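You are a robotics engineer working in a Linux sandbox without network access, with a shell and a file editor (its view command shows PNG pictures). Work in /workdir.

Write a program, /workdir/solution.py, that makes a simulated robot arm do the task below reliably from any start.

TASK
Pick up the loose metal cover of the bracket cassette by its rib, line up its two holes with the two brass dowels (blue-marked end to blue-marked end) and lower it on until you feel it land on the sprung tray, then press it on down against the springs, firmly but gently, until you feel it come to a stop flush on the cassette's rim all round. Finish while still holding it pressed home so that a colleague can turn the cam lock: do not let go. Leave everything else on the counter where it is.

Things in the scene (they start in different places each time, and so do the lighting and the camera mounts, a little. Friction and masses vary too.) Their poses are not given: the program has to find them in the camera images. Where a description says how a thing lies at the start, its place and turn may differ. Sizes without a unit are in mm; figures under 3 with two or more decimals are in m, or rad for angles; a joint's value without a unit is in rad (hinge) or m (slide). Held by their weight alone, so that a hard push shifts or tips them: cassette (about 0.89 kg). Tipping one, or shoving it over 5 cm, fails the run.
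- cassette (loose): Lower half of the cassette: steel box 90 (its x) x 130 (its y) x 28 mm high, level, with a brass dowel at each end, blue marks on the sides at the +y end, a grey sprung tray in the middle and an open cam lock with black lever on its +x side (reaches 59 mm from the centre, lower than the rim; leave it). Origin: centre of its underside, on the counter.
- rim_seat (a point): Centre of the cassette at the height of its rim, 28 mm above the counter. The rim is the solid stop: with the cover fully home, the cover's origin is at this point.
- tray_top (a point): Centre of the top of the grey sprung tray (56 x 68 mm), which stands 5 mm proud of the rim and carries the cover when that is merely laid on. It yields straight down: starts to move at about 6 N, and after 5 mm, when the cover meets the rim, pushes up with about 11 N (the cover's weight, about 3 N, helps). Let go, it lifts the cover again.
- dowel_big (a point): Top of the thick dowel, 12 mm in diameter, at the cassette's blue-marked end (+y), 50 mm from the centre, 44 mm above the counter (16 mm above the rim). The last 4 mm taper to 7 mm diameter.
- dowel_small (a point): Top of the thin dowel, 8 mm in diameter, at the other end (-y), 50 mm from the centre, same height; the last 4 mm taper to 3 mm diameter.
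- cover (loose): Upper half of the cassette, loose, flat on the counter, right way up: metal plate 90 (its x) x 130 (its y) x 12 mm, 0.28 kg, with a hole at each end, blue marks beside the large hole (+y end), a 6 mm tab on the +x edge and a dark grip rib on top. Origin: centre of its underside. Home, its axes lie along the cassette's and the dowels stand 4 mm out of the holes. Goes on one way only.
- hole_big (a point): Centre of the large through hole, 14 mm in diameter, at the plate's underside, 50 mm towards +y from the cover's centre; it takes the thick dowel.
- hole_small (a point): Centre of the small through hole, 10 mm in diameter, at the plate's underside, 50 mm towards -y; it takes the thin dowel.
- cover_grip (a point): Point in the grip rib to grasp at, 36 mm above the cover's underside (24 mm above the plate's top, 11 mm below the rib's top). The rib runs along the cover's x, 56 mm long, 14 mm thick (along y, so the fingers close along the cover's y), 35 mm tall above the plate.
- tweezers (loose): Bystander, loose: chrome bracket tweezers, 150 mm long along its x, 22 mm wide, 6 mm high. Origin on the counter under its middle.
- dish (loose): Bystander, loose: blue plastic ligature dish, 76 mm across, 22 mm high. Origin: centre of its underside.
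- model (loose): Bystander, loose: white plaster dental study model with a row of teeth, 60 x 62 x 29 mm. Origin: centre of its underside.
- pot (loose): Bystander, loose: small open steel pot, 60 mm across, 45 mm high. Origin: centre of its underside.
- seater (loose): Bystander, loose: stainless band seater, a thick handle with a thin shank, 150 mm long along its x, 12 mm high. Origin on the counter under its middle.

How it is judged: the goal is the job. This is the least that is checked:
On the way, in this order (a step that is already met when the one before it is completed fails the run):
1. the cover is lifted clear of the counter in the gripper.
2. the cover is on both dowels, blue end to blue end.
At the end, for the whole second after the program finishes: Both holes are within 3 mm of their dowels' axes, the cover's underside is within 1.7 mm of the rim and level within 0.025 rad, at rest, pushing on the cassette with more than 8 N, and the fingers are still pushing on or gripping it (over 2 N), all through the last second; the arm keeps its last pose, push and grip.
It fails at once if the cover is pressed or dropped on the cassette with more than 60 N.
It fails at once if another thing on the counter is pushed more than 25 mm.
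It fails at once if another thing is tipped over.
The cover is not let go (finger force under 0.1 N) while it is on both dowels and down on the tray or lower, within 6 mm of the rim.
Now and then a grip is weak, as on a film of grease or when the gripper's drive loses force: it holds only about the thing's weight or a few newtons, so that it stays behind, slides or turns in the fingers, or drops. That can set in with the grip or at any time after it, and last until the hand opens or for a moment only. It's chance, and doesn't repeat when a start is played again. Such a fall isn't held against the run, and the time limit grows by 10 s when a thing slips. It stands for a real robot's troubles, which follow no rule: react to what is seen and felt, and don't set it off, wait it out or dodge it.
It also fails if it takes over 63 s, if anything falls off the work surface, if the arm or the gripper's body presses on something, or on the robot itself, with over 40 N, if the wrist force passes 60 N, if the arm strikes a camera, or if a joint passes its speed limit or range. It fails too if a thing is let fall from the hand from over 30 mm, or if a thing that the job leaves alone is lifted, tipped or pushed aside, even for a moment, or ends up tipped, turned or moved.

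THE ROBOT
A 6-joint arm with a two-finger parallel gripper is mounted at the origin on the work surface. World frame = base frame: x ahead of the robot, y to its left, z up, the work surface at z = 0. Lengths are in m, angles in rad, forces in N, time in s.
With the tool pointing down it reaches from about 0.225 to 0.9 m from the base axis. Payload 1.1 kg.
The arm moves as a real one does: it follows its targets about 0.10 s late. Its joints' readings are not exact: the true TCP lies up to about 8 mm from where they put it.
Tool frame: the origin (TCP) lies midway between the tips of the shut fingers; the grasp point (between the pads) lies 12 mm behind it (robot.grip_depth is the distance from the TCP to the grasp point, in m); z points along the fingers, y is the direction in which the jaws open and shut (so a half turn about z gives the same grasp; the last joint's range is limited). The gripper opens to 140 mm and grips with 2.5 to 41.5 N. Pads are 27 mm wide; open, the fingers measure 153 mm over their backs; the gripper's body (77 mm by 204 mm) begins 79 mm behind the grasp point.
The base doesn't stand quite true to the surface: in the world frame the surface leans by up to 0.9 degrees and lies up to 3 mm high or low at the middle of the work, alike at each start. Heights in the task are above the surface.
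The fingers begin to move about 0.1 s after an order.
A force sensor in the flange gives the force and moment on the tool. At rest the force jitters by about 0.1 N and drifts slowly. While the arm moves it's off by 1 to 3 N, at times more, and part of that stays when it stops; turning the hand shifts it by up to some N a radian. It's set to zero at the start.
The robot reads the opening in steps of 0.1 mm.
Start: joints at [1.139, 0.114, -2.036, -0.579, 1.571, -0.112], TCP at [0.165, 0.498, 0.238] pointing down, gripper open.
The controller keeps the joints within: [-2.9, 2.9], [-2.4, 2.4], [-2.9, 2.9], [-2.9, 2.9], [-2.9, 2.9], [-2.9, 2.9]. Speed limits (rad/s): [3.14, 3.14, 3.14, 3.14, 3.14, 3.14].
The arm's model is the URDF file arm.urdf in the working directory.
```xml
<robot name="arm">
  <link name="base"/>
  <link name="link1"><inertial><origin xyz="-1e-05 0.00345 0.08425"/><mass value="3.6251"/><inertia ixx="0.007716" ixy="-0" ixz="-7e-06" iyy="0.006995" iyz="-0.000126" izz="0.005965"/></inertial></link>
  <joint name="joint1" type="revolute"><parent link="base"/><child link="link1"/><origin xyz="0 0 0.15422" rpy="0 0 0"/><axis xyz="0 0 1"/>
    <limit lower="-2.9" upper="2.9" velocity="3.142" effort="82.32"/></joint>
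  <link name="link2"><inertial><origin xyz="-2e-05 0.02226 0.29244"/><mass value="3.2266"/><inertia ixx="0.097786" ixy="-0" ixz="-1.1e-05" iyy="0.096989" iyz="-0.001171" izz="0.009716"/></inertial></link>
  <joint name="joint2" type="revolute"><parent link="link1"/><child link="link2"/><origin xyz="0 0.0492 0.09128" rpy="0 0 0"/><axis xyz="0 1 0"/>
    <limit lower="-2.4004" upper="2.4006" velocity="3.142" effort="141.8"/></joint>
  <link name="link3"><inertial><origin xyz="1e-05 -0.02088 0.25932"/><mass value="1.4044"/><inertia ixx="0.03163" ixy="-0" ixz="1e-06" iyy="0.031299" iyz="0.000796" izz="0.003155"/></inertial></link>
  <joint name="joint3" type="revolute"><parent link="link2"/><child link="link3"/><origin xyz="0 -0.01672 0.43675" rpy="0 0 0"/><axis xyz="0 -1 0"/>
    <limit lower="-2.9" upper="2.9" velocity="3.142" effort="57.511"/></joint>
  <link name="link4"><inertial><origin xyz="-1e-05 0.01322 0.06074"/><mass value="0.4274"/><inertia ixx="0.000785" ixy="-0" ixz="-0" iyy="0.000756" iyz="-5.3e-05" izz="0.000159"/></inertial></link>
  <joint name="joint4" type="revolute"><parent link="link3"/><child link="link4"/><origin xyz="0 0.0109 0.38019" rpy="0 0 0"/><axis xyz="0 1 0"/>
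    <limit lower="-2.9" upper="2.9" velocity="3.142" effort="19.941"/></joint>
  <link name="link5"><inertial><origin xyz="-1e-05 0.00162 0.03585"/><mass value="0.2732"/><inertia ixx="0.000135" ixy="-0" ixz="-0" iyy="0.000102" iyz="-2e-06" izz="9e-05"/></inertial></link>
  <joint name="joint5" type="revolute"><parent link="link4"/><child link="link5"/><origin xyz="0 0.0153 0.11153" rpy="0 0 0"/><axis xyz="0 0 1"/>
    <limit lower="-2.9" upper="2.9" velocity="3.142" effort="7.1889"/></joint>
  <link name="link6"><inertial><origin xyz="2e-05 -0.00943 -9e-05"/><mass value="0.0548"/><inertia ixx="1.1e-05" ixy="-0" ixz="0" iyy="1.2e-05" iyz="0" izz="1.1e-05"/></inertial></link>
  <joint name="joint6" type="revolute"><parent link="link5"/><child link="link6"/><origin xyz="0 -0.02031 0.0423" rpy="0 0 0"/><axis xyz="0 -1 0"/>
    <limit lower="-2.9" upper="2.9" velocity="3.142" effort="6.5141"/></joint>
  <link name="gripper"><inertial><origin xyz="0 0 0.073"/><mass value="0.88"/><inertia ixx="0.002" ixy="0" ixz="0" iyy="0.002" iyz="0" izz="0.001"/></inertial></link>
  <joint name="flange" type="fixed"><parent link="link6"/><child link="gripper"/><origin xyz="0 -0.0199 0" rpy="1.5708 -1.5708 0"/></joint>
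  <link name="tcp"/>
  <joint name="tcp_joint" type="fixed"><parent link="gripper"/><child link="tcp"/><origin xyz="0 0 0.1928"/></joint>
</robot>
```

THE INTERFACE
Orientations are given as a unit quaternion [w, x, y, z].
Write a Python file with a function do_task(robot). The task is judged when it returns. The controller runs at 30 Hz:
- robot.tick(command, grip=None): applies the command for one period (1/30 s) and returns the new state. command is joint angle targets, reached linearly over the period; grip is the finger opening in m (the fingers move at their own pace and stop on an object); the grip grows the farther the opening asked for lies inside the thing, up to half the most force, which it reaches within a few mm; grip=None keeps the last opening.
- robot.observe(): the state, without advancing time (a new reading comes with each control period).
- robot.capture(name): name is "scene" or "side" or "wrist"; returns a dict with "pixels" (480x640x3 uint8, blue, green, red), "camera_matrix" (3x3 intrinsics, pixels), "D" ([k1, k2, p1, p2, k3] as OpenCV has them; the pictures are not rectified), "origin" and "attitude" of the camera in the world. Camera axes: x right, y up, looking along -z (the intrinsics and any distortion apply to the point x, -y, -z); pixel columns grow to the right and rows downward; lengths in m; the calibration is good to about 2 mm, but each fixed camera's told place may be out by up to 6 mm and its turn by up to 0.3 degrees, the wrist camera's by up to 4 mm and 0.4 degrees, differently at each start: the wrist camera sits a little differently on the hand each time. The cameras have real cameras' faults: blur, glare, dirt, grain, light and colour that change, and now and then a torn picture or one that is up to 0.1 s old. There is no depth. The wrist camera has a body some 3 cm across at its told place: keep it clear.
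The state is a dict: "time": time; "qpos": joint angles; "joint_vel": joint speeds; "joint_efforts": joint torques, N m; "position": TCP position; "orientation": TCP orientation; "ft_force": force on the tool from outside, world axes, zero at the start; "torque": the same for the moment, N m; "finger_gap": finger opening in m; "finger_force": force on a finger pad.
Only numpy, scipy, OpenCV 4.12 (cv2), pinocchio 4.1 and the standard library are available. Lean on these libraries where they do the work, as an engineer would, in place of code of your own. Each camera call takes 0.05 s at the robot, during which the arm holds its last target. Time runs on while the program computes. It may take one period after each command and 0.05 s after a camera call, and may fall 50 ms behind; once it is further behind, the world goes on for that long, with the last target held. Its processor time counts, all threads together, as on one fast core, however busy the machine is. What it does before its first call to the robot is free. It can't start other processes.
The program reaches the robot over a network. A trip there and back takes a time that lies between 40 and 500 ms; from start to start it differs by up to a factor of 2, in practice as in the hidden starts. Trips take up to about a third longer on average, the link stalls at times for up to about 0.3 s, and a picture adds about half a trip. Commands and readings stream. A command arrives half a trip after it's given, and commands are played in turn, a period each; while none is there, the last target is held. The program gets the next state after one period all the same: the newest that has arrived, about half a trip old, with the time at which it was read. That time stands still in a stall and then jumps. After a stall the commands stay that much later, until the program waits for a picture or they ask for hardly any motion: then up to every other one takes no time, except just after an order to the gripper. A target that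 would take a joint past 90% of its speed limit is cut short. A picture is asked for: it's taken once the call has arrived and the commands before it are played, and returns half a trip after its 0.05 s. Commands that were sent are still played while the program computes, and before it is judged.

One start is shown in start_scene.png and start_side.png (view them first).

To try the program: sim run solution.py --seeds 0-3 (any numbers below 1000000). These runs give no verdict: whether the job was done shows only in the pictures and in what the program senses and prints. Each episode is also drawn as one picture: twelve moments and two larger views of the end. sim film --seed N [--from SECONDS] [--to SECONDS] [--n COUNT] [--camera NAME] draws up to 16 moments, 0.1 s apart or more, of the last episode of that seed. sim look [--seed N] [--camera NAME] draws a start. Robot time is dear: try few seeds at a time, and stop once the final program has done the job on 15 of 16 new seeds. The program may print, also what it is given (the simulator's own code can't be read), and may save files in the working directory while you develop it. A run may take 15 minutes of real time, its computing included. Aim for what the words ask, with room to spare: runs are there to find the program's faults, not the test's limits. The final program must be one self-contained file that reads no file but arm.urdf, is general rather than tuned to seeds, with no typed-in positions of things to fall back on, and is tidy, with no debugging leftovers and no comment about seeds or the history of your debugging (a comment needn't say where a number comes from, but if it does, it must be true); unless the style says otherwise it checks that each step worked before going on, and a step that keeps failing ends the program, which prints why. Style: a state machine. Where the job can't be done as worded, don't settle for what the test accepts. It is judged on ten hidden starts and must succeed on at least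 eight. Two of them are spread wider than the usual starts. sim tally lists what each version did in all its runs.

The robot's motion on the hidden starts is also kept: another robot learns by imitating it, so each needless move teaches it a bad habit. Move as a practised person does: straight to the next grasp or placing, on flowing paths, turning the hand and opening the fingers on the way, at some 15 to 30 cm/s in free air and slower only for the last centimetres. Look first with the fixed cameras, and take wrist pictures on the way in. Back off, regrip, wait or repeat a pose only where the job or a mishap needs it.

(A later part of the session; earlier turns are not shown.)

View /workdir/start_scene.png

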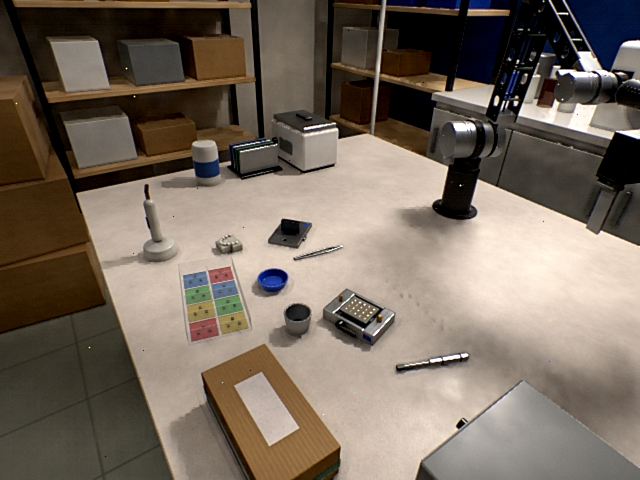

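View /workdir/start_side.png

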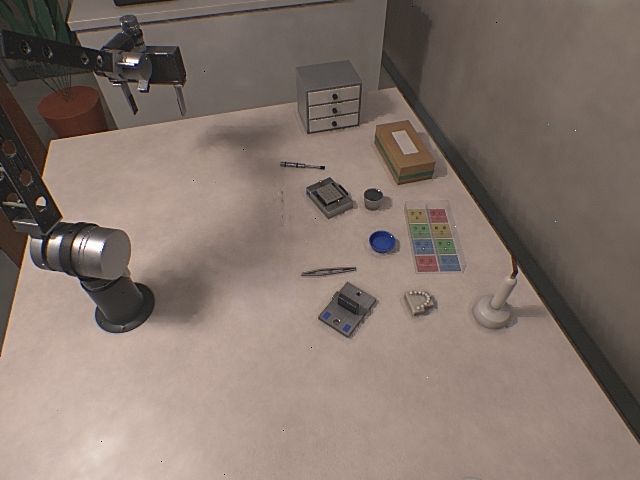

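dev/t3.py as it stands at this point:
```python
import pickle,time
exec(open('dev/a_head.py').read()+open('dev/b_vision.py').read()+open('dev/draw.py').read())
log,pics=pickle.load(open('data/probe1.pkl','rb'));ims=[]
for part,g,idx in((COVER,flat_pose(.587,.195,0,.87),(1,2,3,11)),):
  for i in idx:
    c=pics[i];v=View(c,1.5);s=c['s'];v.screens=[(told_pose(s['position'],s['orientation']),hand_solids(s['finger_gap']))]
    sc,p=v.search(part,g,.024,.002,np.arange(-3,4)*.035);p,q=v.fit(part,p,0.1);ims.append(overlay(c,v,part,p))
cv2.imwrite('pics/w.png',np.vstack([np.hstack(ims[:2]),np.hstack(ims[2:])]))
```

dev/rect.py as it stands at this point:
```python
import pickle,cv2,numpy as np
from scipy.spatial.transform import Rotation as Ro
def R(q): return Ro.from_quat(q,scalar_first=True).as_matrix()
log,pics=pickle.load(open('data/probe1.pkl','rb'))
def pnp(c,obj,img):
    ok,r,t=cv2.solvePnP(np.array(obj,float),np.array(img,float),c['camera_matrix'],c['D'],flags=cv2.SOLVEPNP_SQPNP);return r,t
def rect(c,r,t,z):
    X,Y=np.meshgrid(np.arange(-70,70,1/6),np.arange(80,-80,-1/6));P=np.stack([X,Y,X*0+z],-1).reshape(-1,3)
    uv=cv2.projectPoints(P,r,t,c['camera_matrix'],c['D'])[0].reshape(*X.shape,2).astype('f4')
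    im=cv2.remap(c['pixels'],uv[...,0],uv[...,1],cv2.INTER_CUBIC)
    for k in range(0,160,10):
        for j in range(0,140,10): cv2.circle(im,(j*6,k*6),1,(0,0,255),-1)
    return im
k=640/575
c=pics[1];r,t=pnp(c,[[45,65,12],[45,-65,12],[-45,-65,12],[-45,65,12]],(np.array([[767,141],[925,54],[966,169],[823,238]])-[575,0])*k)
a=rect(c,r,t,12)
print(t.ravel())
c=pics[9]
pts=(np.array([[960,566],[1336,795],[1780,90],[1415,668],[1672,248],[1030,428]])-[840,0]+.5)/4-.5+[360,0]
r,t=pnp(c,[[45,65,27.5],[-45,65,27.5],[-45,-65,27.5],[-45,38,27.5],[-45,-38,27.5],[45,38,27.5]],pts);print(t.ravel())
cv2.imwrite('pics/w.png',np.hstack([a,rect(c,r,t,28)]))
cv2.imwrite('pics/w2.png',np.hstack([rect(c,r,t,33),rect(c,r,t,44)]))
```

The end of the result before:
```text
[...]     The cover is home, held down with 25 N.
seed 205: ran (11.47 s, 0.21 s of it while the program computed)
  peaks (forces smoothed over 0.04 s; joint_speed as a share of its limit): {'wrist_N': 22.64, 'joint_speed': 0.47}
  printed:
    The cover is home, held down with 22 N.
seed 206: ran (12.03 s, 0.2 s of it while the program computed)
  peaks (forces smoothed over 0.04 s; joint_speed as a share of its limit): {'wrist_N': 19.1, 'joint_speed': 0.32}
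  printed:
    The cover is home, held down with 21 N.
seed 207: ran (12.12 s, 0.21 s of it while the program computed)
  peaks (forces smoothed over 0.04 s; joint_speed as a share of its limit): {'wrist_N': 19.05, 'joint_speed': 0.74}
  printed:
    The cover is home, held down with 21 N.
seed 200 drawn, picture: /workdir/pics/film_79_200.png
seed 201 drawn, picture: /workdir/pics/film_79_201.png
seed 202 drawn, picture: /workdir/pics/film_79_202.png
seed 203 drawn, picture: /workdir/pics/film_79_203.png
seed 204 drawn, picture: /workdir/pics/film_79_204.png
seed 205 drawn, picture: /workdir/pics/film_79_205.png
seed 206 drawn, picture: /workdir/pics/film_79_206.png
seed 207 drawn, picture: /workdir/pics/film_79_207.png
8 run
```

```bash
cd /workdir; sim run solution.py --seeds 208-215 | grep -v drawn; python - <<'E'
import cv2,glob,numpy as np
A=[];B=[]
for s in range(200,216):
    im=cv2.imread(glob.glob(f'pics/film_*_{s}.png')[0])
    a=cv2.resize(im[820:1040,170:470],None,fx=1.5,fy=1.5,interpolation=cv2.INTER_CUBIC);cv2.putText(a,str(s),(5,20),0,.7,(0,255,255),2);A.append(a)
    f=im[60:200,20:250];l=im[510:650,920:1150]
    B.append(cv2.resize(cv2.absdiff(f,l)*3,None,fx=2,fy=2)//2+cv2.resize(f,None,fx=2,fy=2)//4)
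cv2.imwrite('pics/w.png',np.vstack([np.hstack(A[i*4:i*4+4]) for i in range(4)]))
cv2.imwrite('pics/w2.png',np.vstack([np.hstack(B[i*4:i*4+4]) for i in range(4)]))
E
```

View /workdir/pics/w.png

View /workdir/pics/w2.png

```text
seed 208: ran (11.74 s, 0.19 s of it while the program computed)
  peaks (forces smoothed over 0.04 s; joint_speed as a share of its limit): {'wrist_N': 18.95, 'joint_speed': 0.27}
  printed:
    The cover is home, held down with 21 N.
seed 209: ran (12.91 s, 0.2 s of it while the program computed)
  peaks (forces smoothed over 0.04 s; joint_speed as a share of its limit): {'wrist_N': 21.32, 'joint_speed': 0.52}
  printed:
    The cover is home, held down with 21 N.
seed 210: ran (14.11 s, 0.18 s of it while the program computed)
  peaks (forces smoothed over 0.04 s; joint_speed as a share of its limit): {'wrist_N': 21.52, 'joint_speed': 0.38}
  printed:
    The cover is home, held down with 22 N.
seed 211: ran (15.08 s, 0.28 s of it while the program computed)
  peaks (forces smoothed over 0.04 s; joint_speed as a share of its limit): {'wrist_N': 21.4, 'joint_speed': 0.28}
  printed:
    4.8 s: the cover has slipped out; next RECOVER
    The cover is home, held down with 22 N.
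seed 212: ran (12.82 s, 0.17 s of it while the program computed)
  peaks (forces smoothed over 0.04 s; joint_speed as a share of its limit): {'wrist_N': 22.04, 'joint_speed': 0.48}
  printed:
    The cover is home, held down with 23 N.
seed 213: ran (13.19 s, 0.19 s of it while the program computed)
  peaks (forces smoothed over 0.04 s; joint_speed as a share of its limit): {'wrist_N': 21.41, 'joint_speed': 0.55}
  printed:
    The cover is home, held down with 21 N.
seed 214: ran (11.78 s, 0.2 s of it while the program computed)
  peaks (forces smoothed over 0.04 s; joint_speed as a share of its limit): {'wrist_N': 23.86, 'joint_speed': 0.68}
  printed:
    The cover is home, held down with 25 N.
seed 215: ran (12.36 s, 0.17 s of it while the program computed)
  peaks (forces smoothed over 0.04 s; joint_speed as a share of its limit): {'wrist_N': 20.16, 'joint_speed': 0.18}
  printed:
    The cover is home, held down with 21 N.
8 run
```

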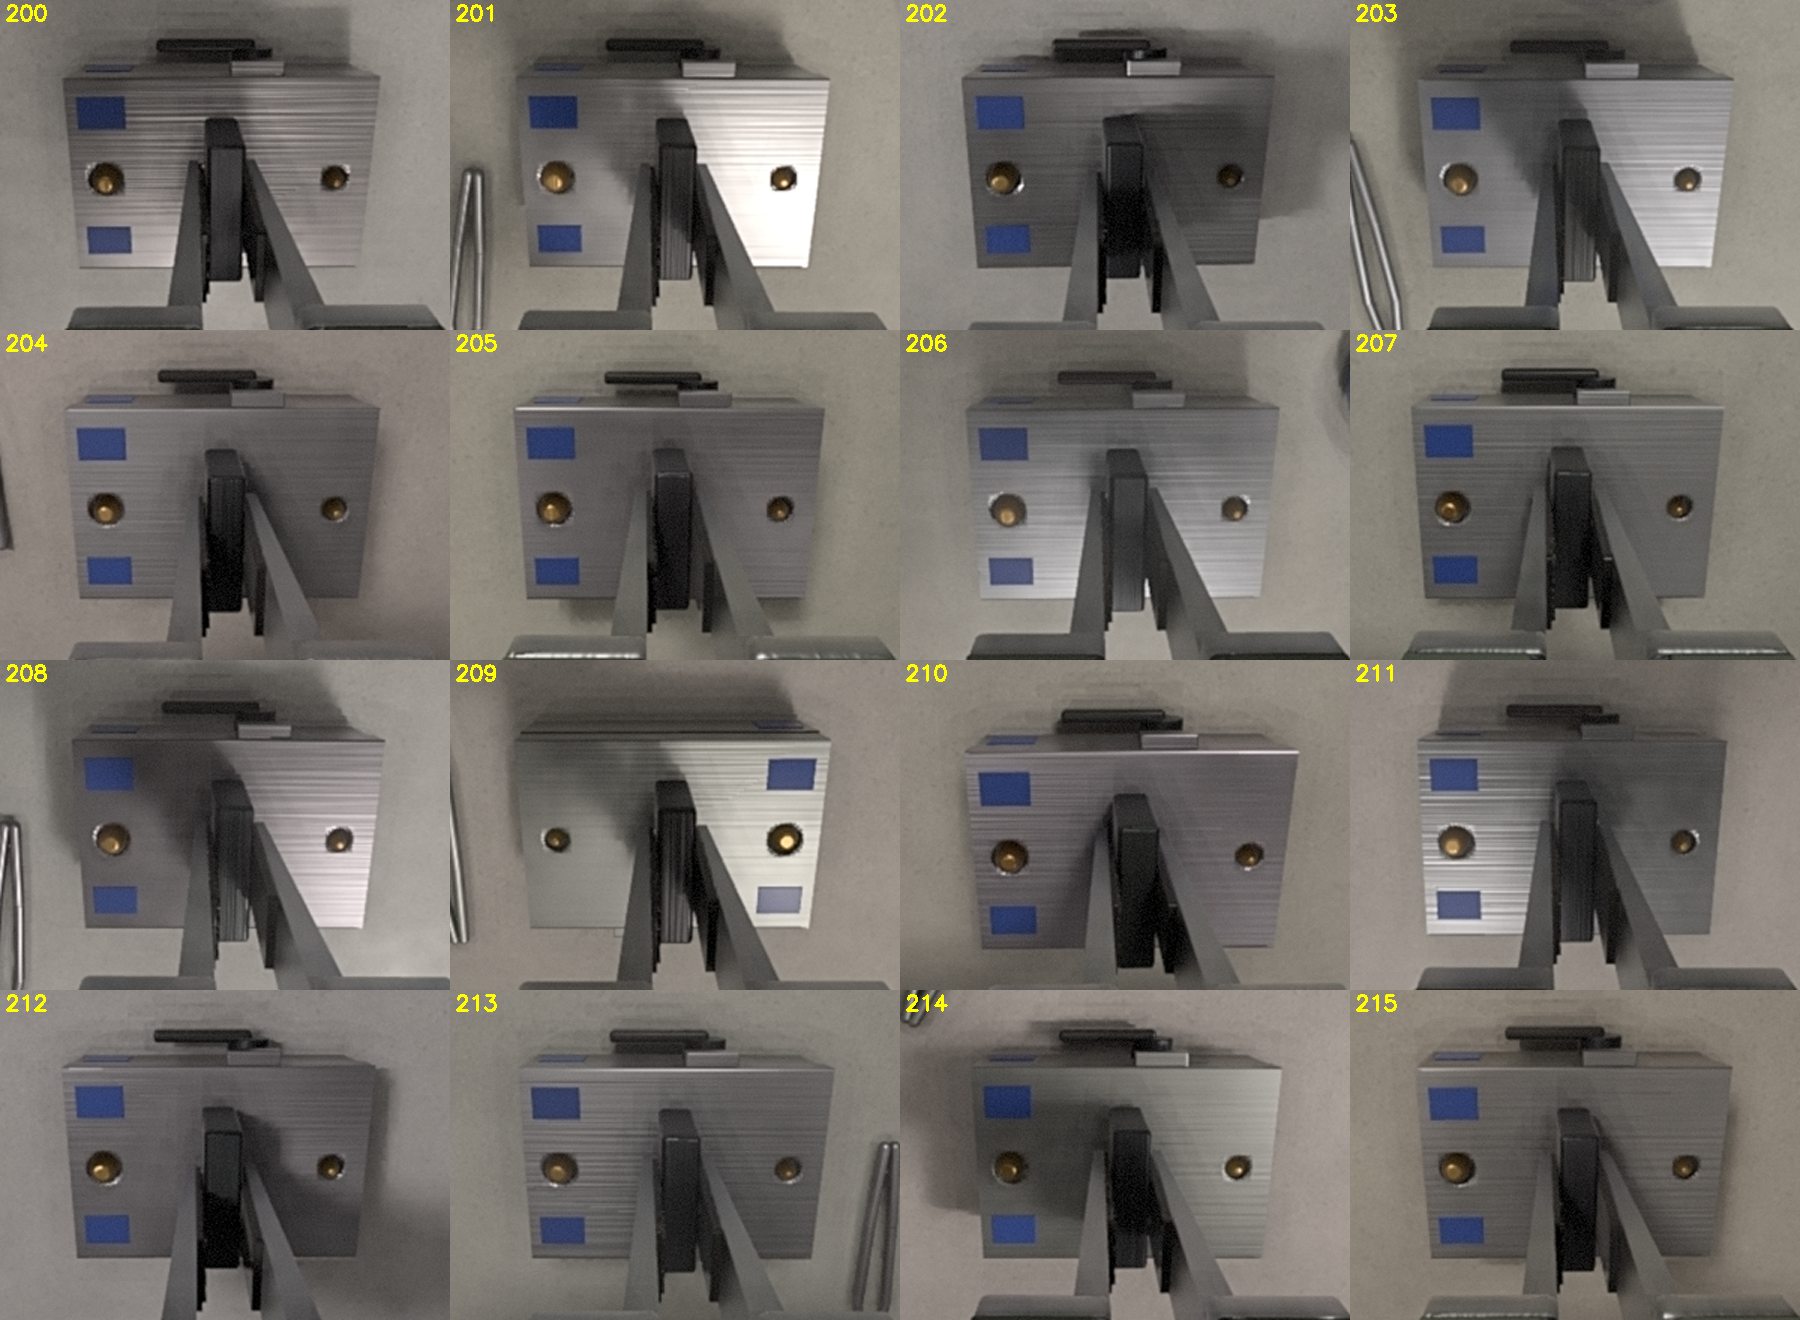

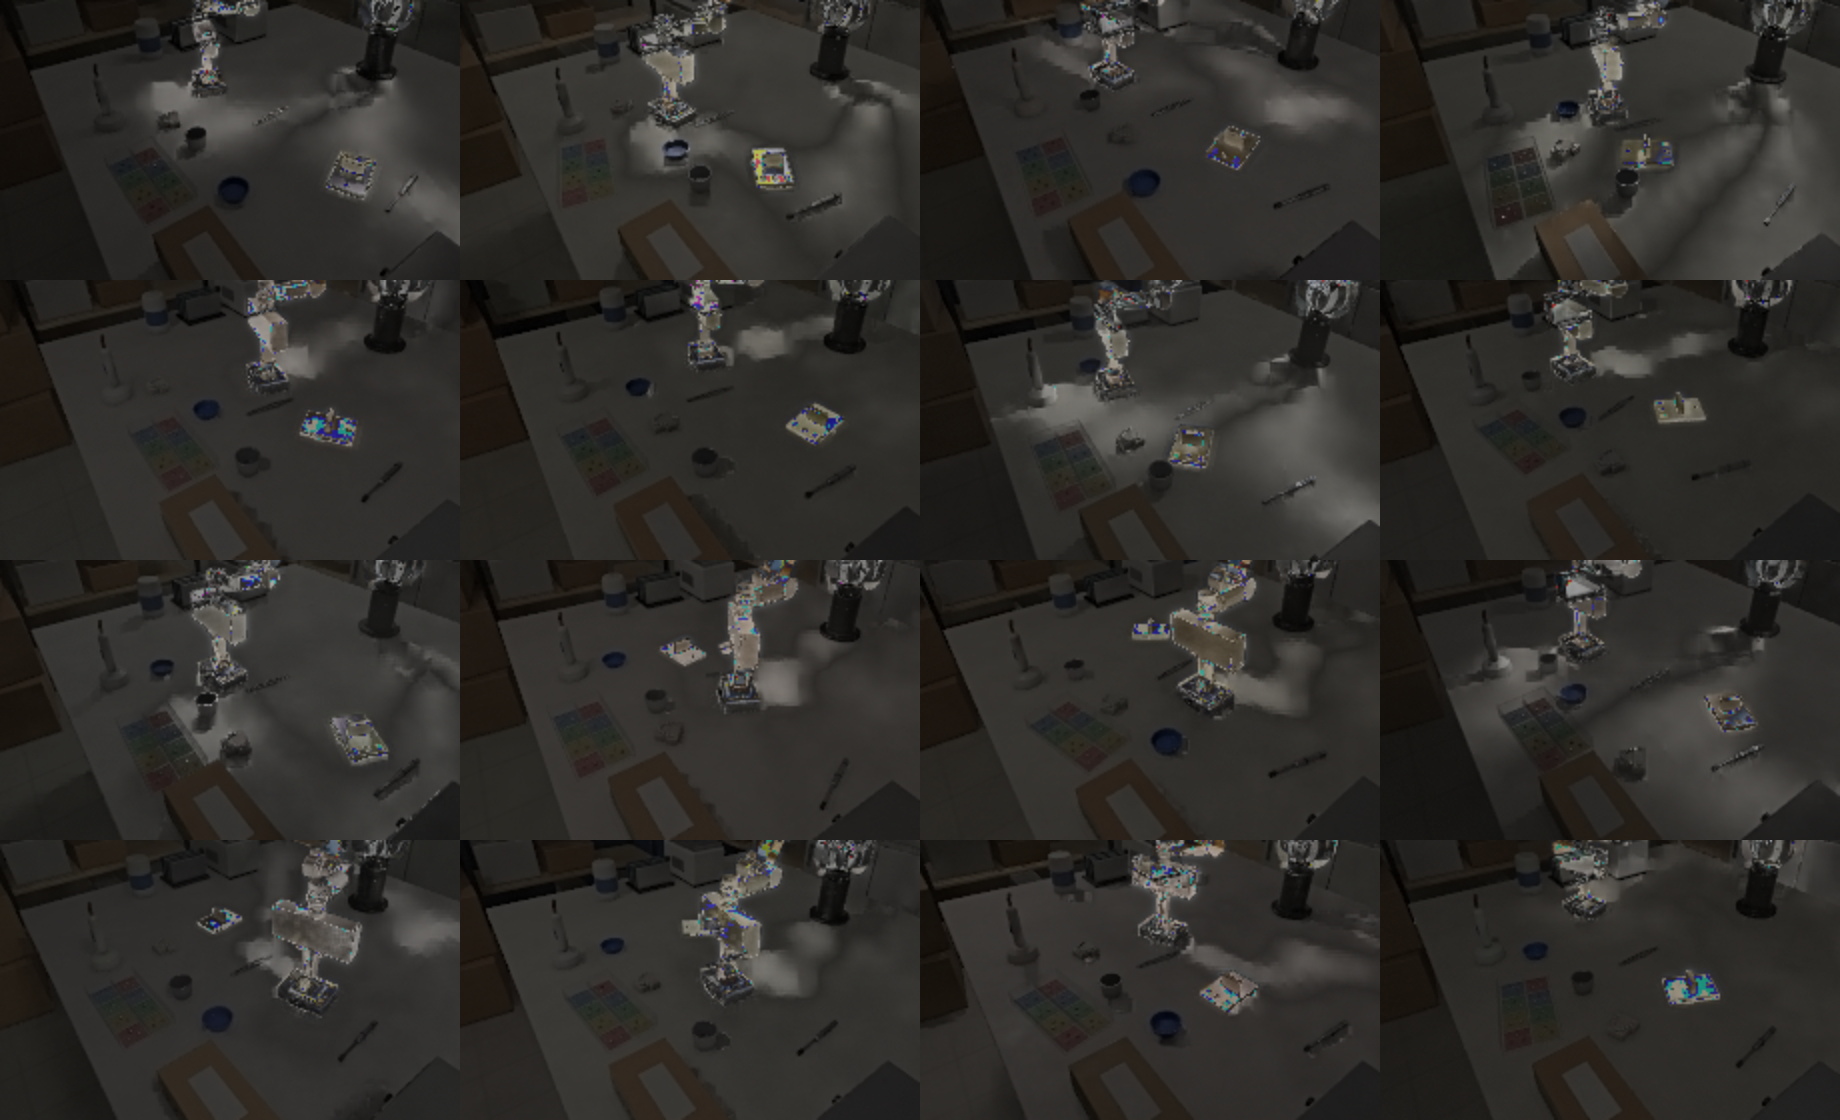

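```bash
cd /workdir; python - <<'E'
import cv2,glob,numpy as np
A=[]
for f in ['pics/film_*_209.png','pics/film_40_17.png','pics/film_*_8.png','pics/film_*_210.png']:
    im=cv2.imread(sorted(glob.glob(f))[-1]);A.append(cv2.resize(im[840:910,195:445],None,fx=6,fy=6,interpolation=cv2.INTER_CUBIC))
cv2.imwrite('pics/w.png',np.vstack(A))
E
sim film --seed 211 --from 3.8 --to 8.6 --n 12 --camera wrist; sim film --seed 209 --from 9.3 --to 12.9 --n 12 --camera wrist; sim tally solution.py
```

View /workdir/pics/w.png

```text
picture: /workdir/pics/part_1_211.png
picture: /workdir/pics/part_2_209.png
versions 1-2: 20 runs
version 3, dev/probe1.py: 1 runs, on seeds 0; peak wrist force 1 N, highest fall 0 mm, largest shift of a thing to be left alone 0 mm
version 4, dev/run.py: 1 runs, on seeds 0; peak wrist force 26 N, highest fall 0 mm, largest shift of a thing to be left alone 0 mm
version 5, dev/run.py: 4 runs, on seeds 0-3; peak wrist force 21 N, highest fall 0 mm, largest shift of a thing to be left alone 0 mm
version 6, dev/run.py: 8 runs, on seeds 4-11; peak wrist force 25 N, highest fall 0 mm, largest shift of a thing to be left alone 0 mm
version 7, dev/f_drop.py: 2 runs, on seeds 12-13; peak wrist force 27 N, highest fall 58 mm, largest shift of a thing to be left alone 199 mm
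version 8, dev/f_weak.py: 1 runs, on seeds 14; peak wrist force 18 N, highest fall 0 mm, largest shift of a thing to be left alone 0 mm
version 9, dev/f_jam.py: 1 runs, on seeds 15; peak wrist force 24 N, highest fall 0 mm, largest shift of a thing to be left alone 0 mm
version 10, dev/f_weak.py: 1 runs, on seeds 16; peak wrist force 29 N, highest fall 0 mm, largest shift of a thing to be left alone 0 mm
version 11, dev/f_stay.py: 1 runs, on seeds 17; peak wrist force 22 N, highest fall 0 mm, largest shift of a thing to be left alone 0 mm
version 12, dev/f_all.py: 1 runs, on seeds 6; peak wrist force 23 N, highest fall 0 mm, largest shift of a thing to be left alone 0 mm
version 13, dev/probe0.py: 30 runs, on seeds 100-129; peak wrist force 0 N, highest fall 0 mm, largest shift of a thing to be left alone 0 mm
version 14, solution.py as it stands: 16 runs, on seeds 200-215; peak wrist force 24 N, highest fall 0 mm, largest shift of a thing to be left alone 0 mm
```

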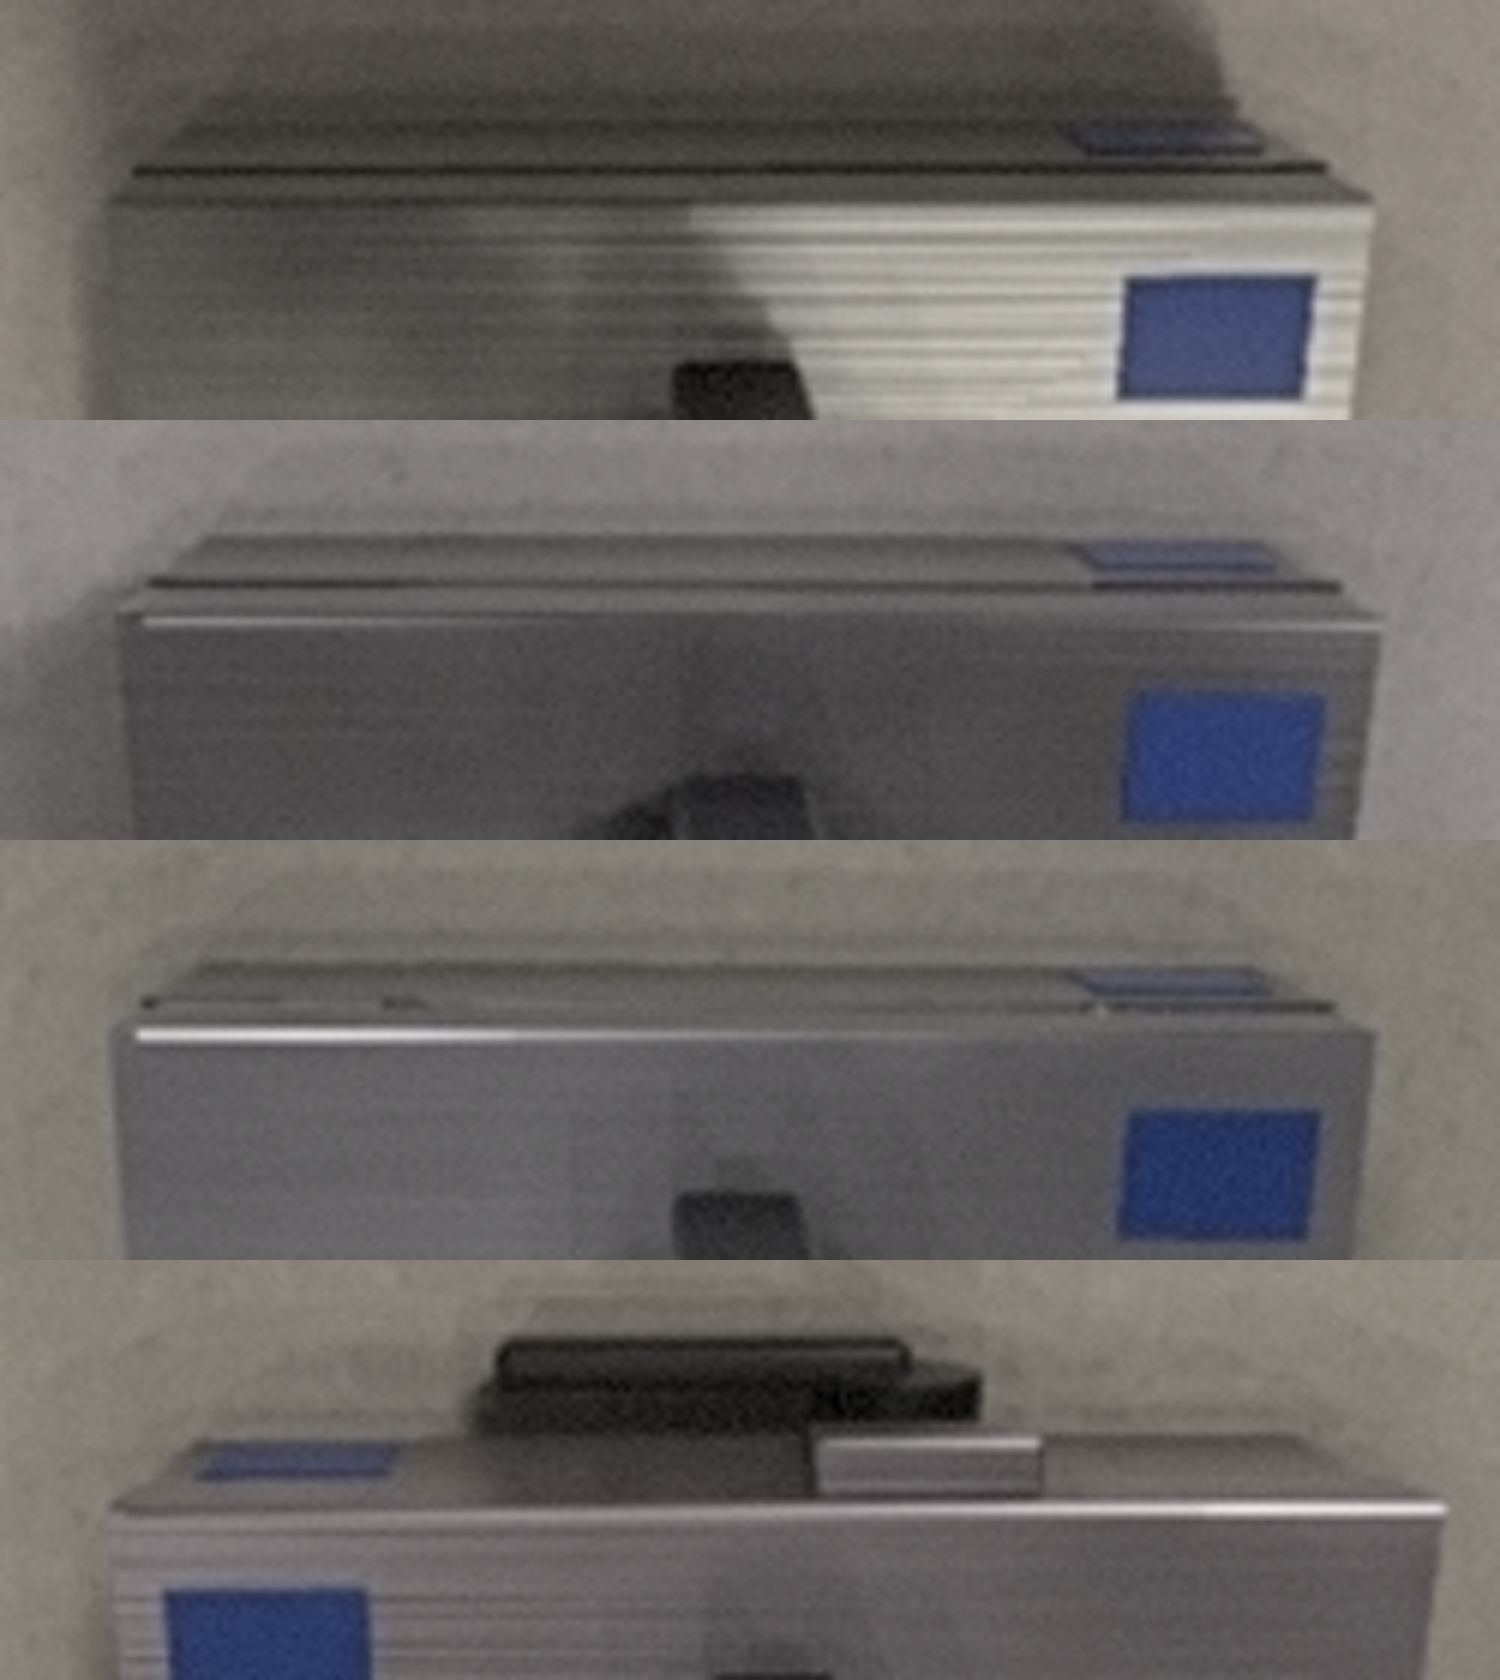

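```bash
cd /workdir; sim film --seed 12 --from 6.7 --to 8.2 --n 12 --camera side
```

View /workdir/pics/part_1_211.png

View /workdir/pics/film_36_12.png

```text
picture: /workdir/pics/part_3_12.png
```

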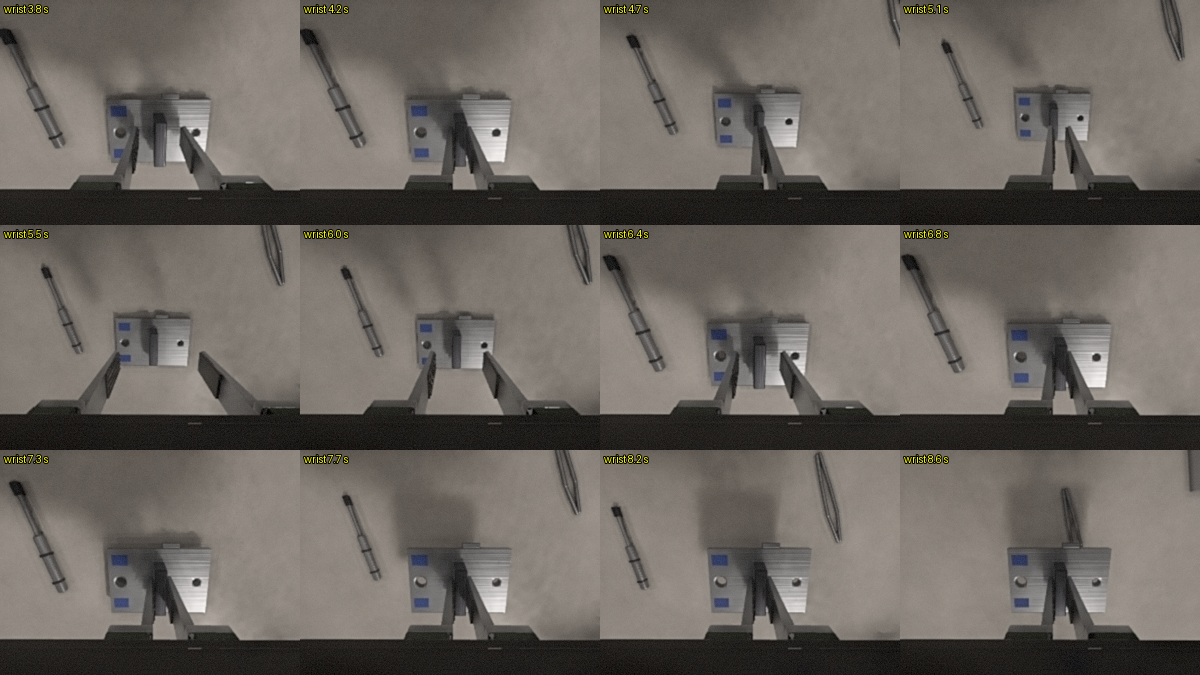

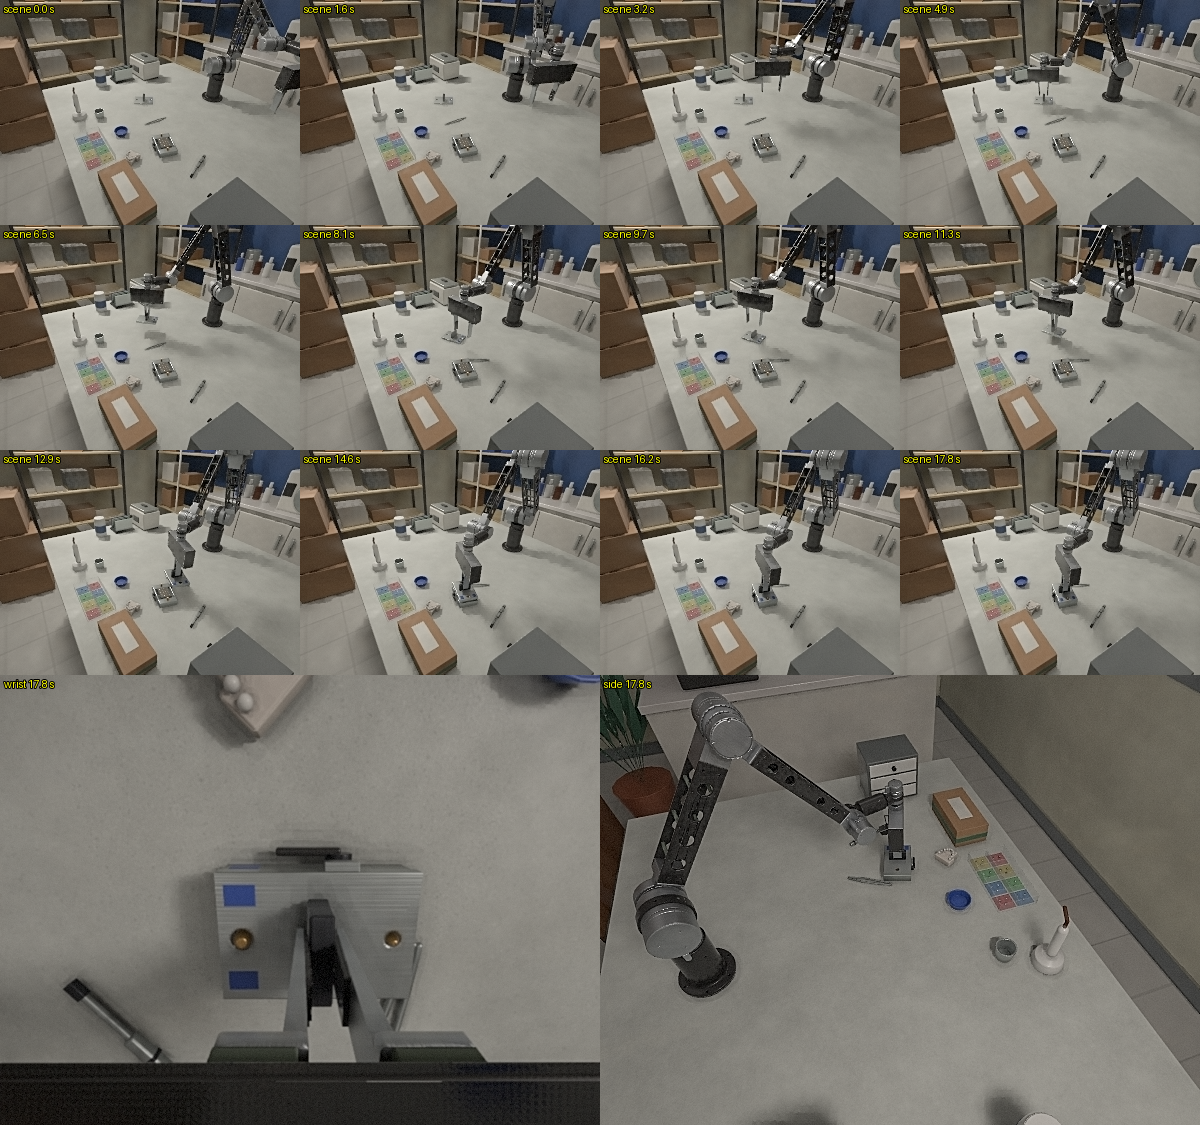

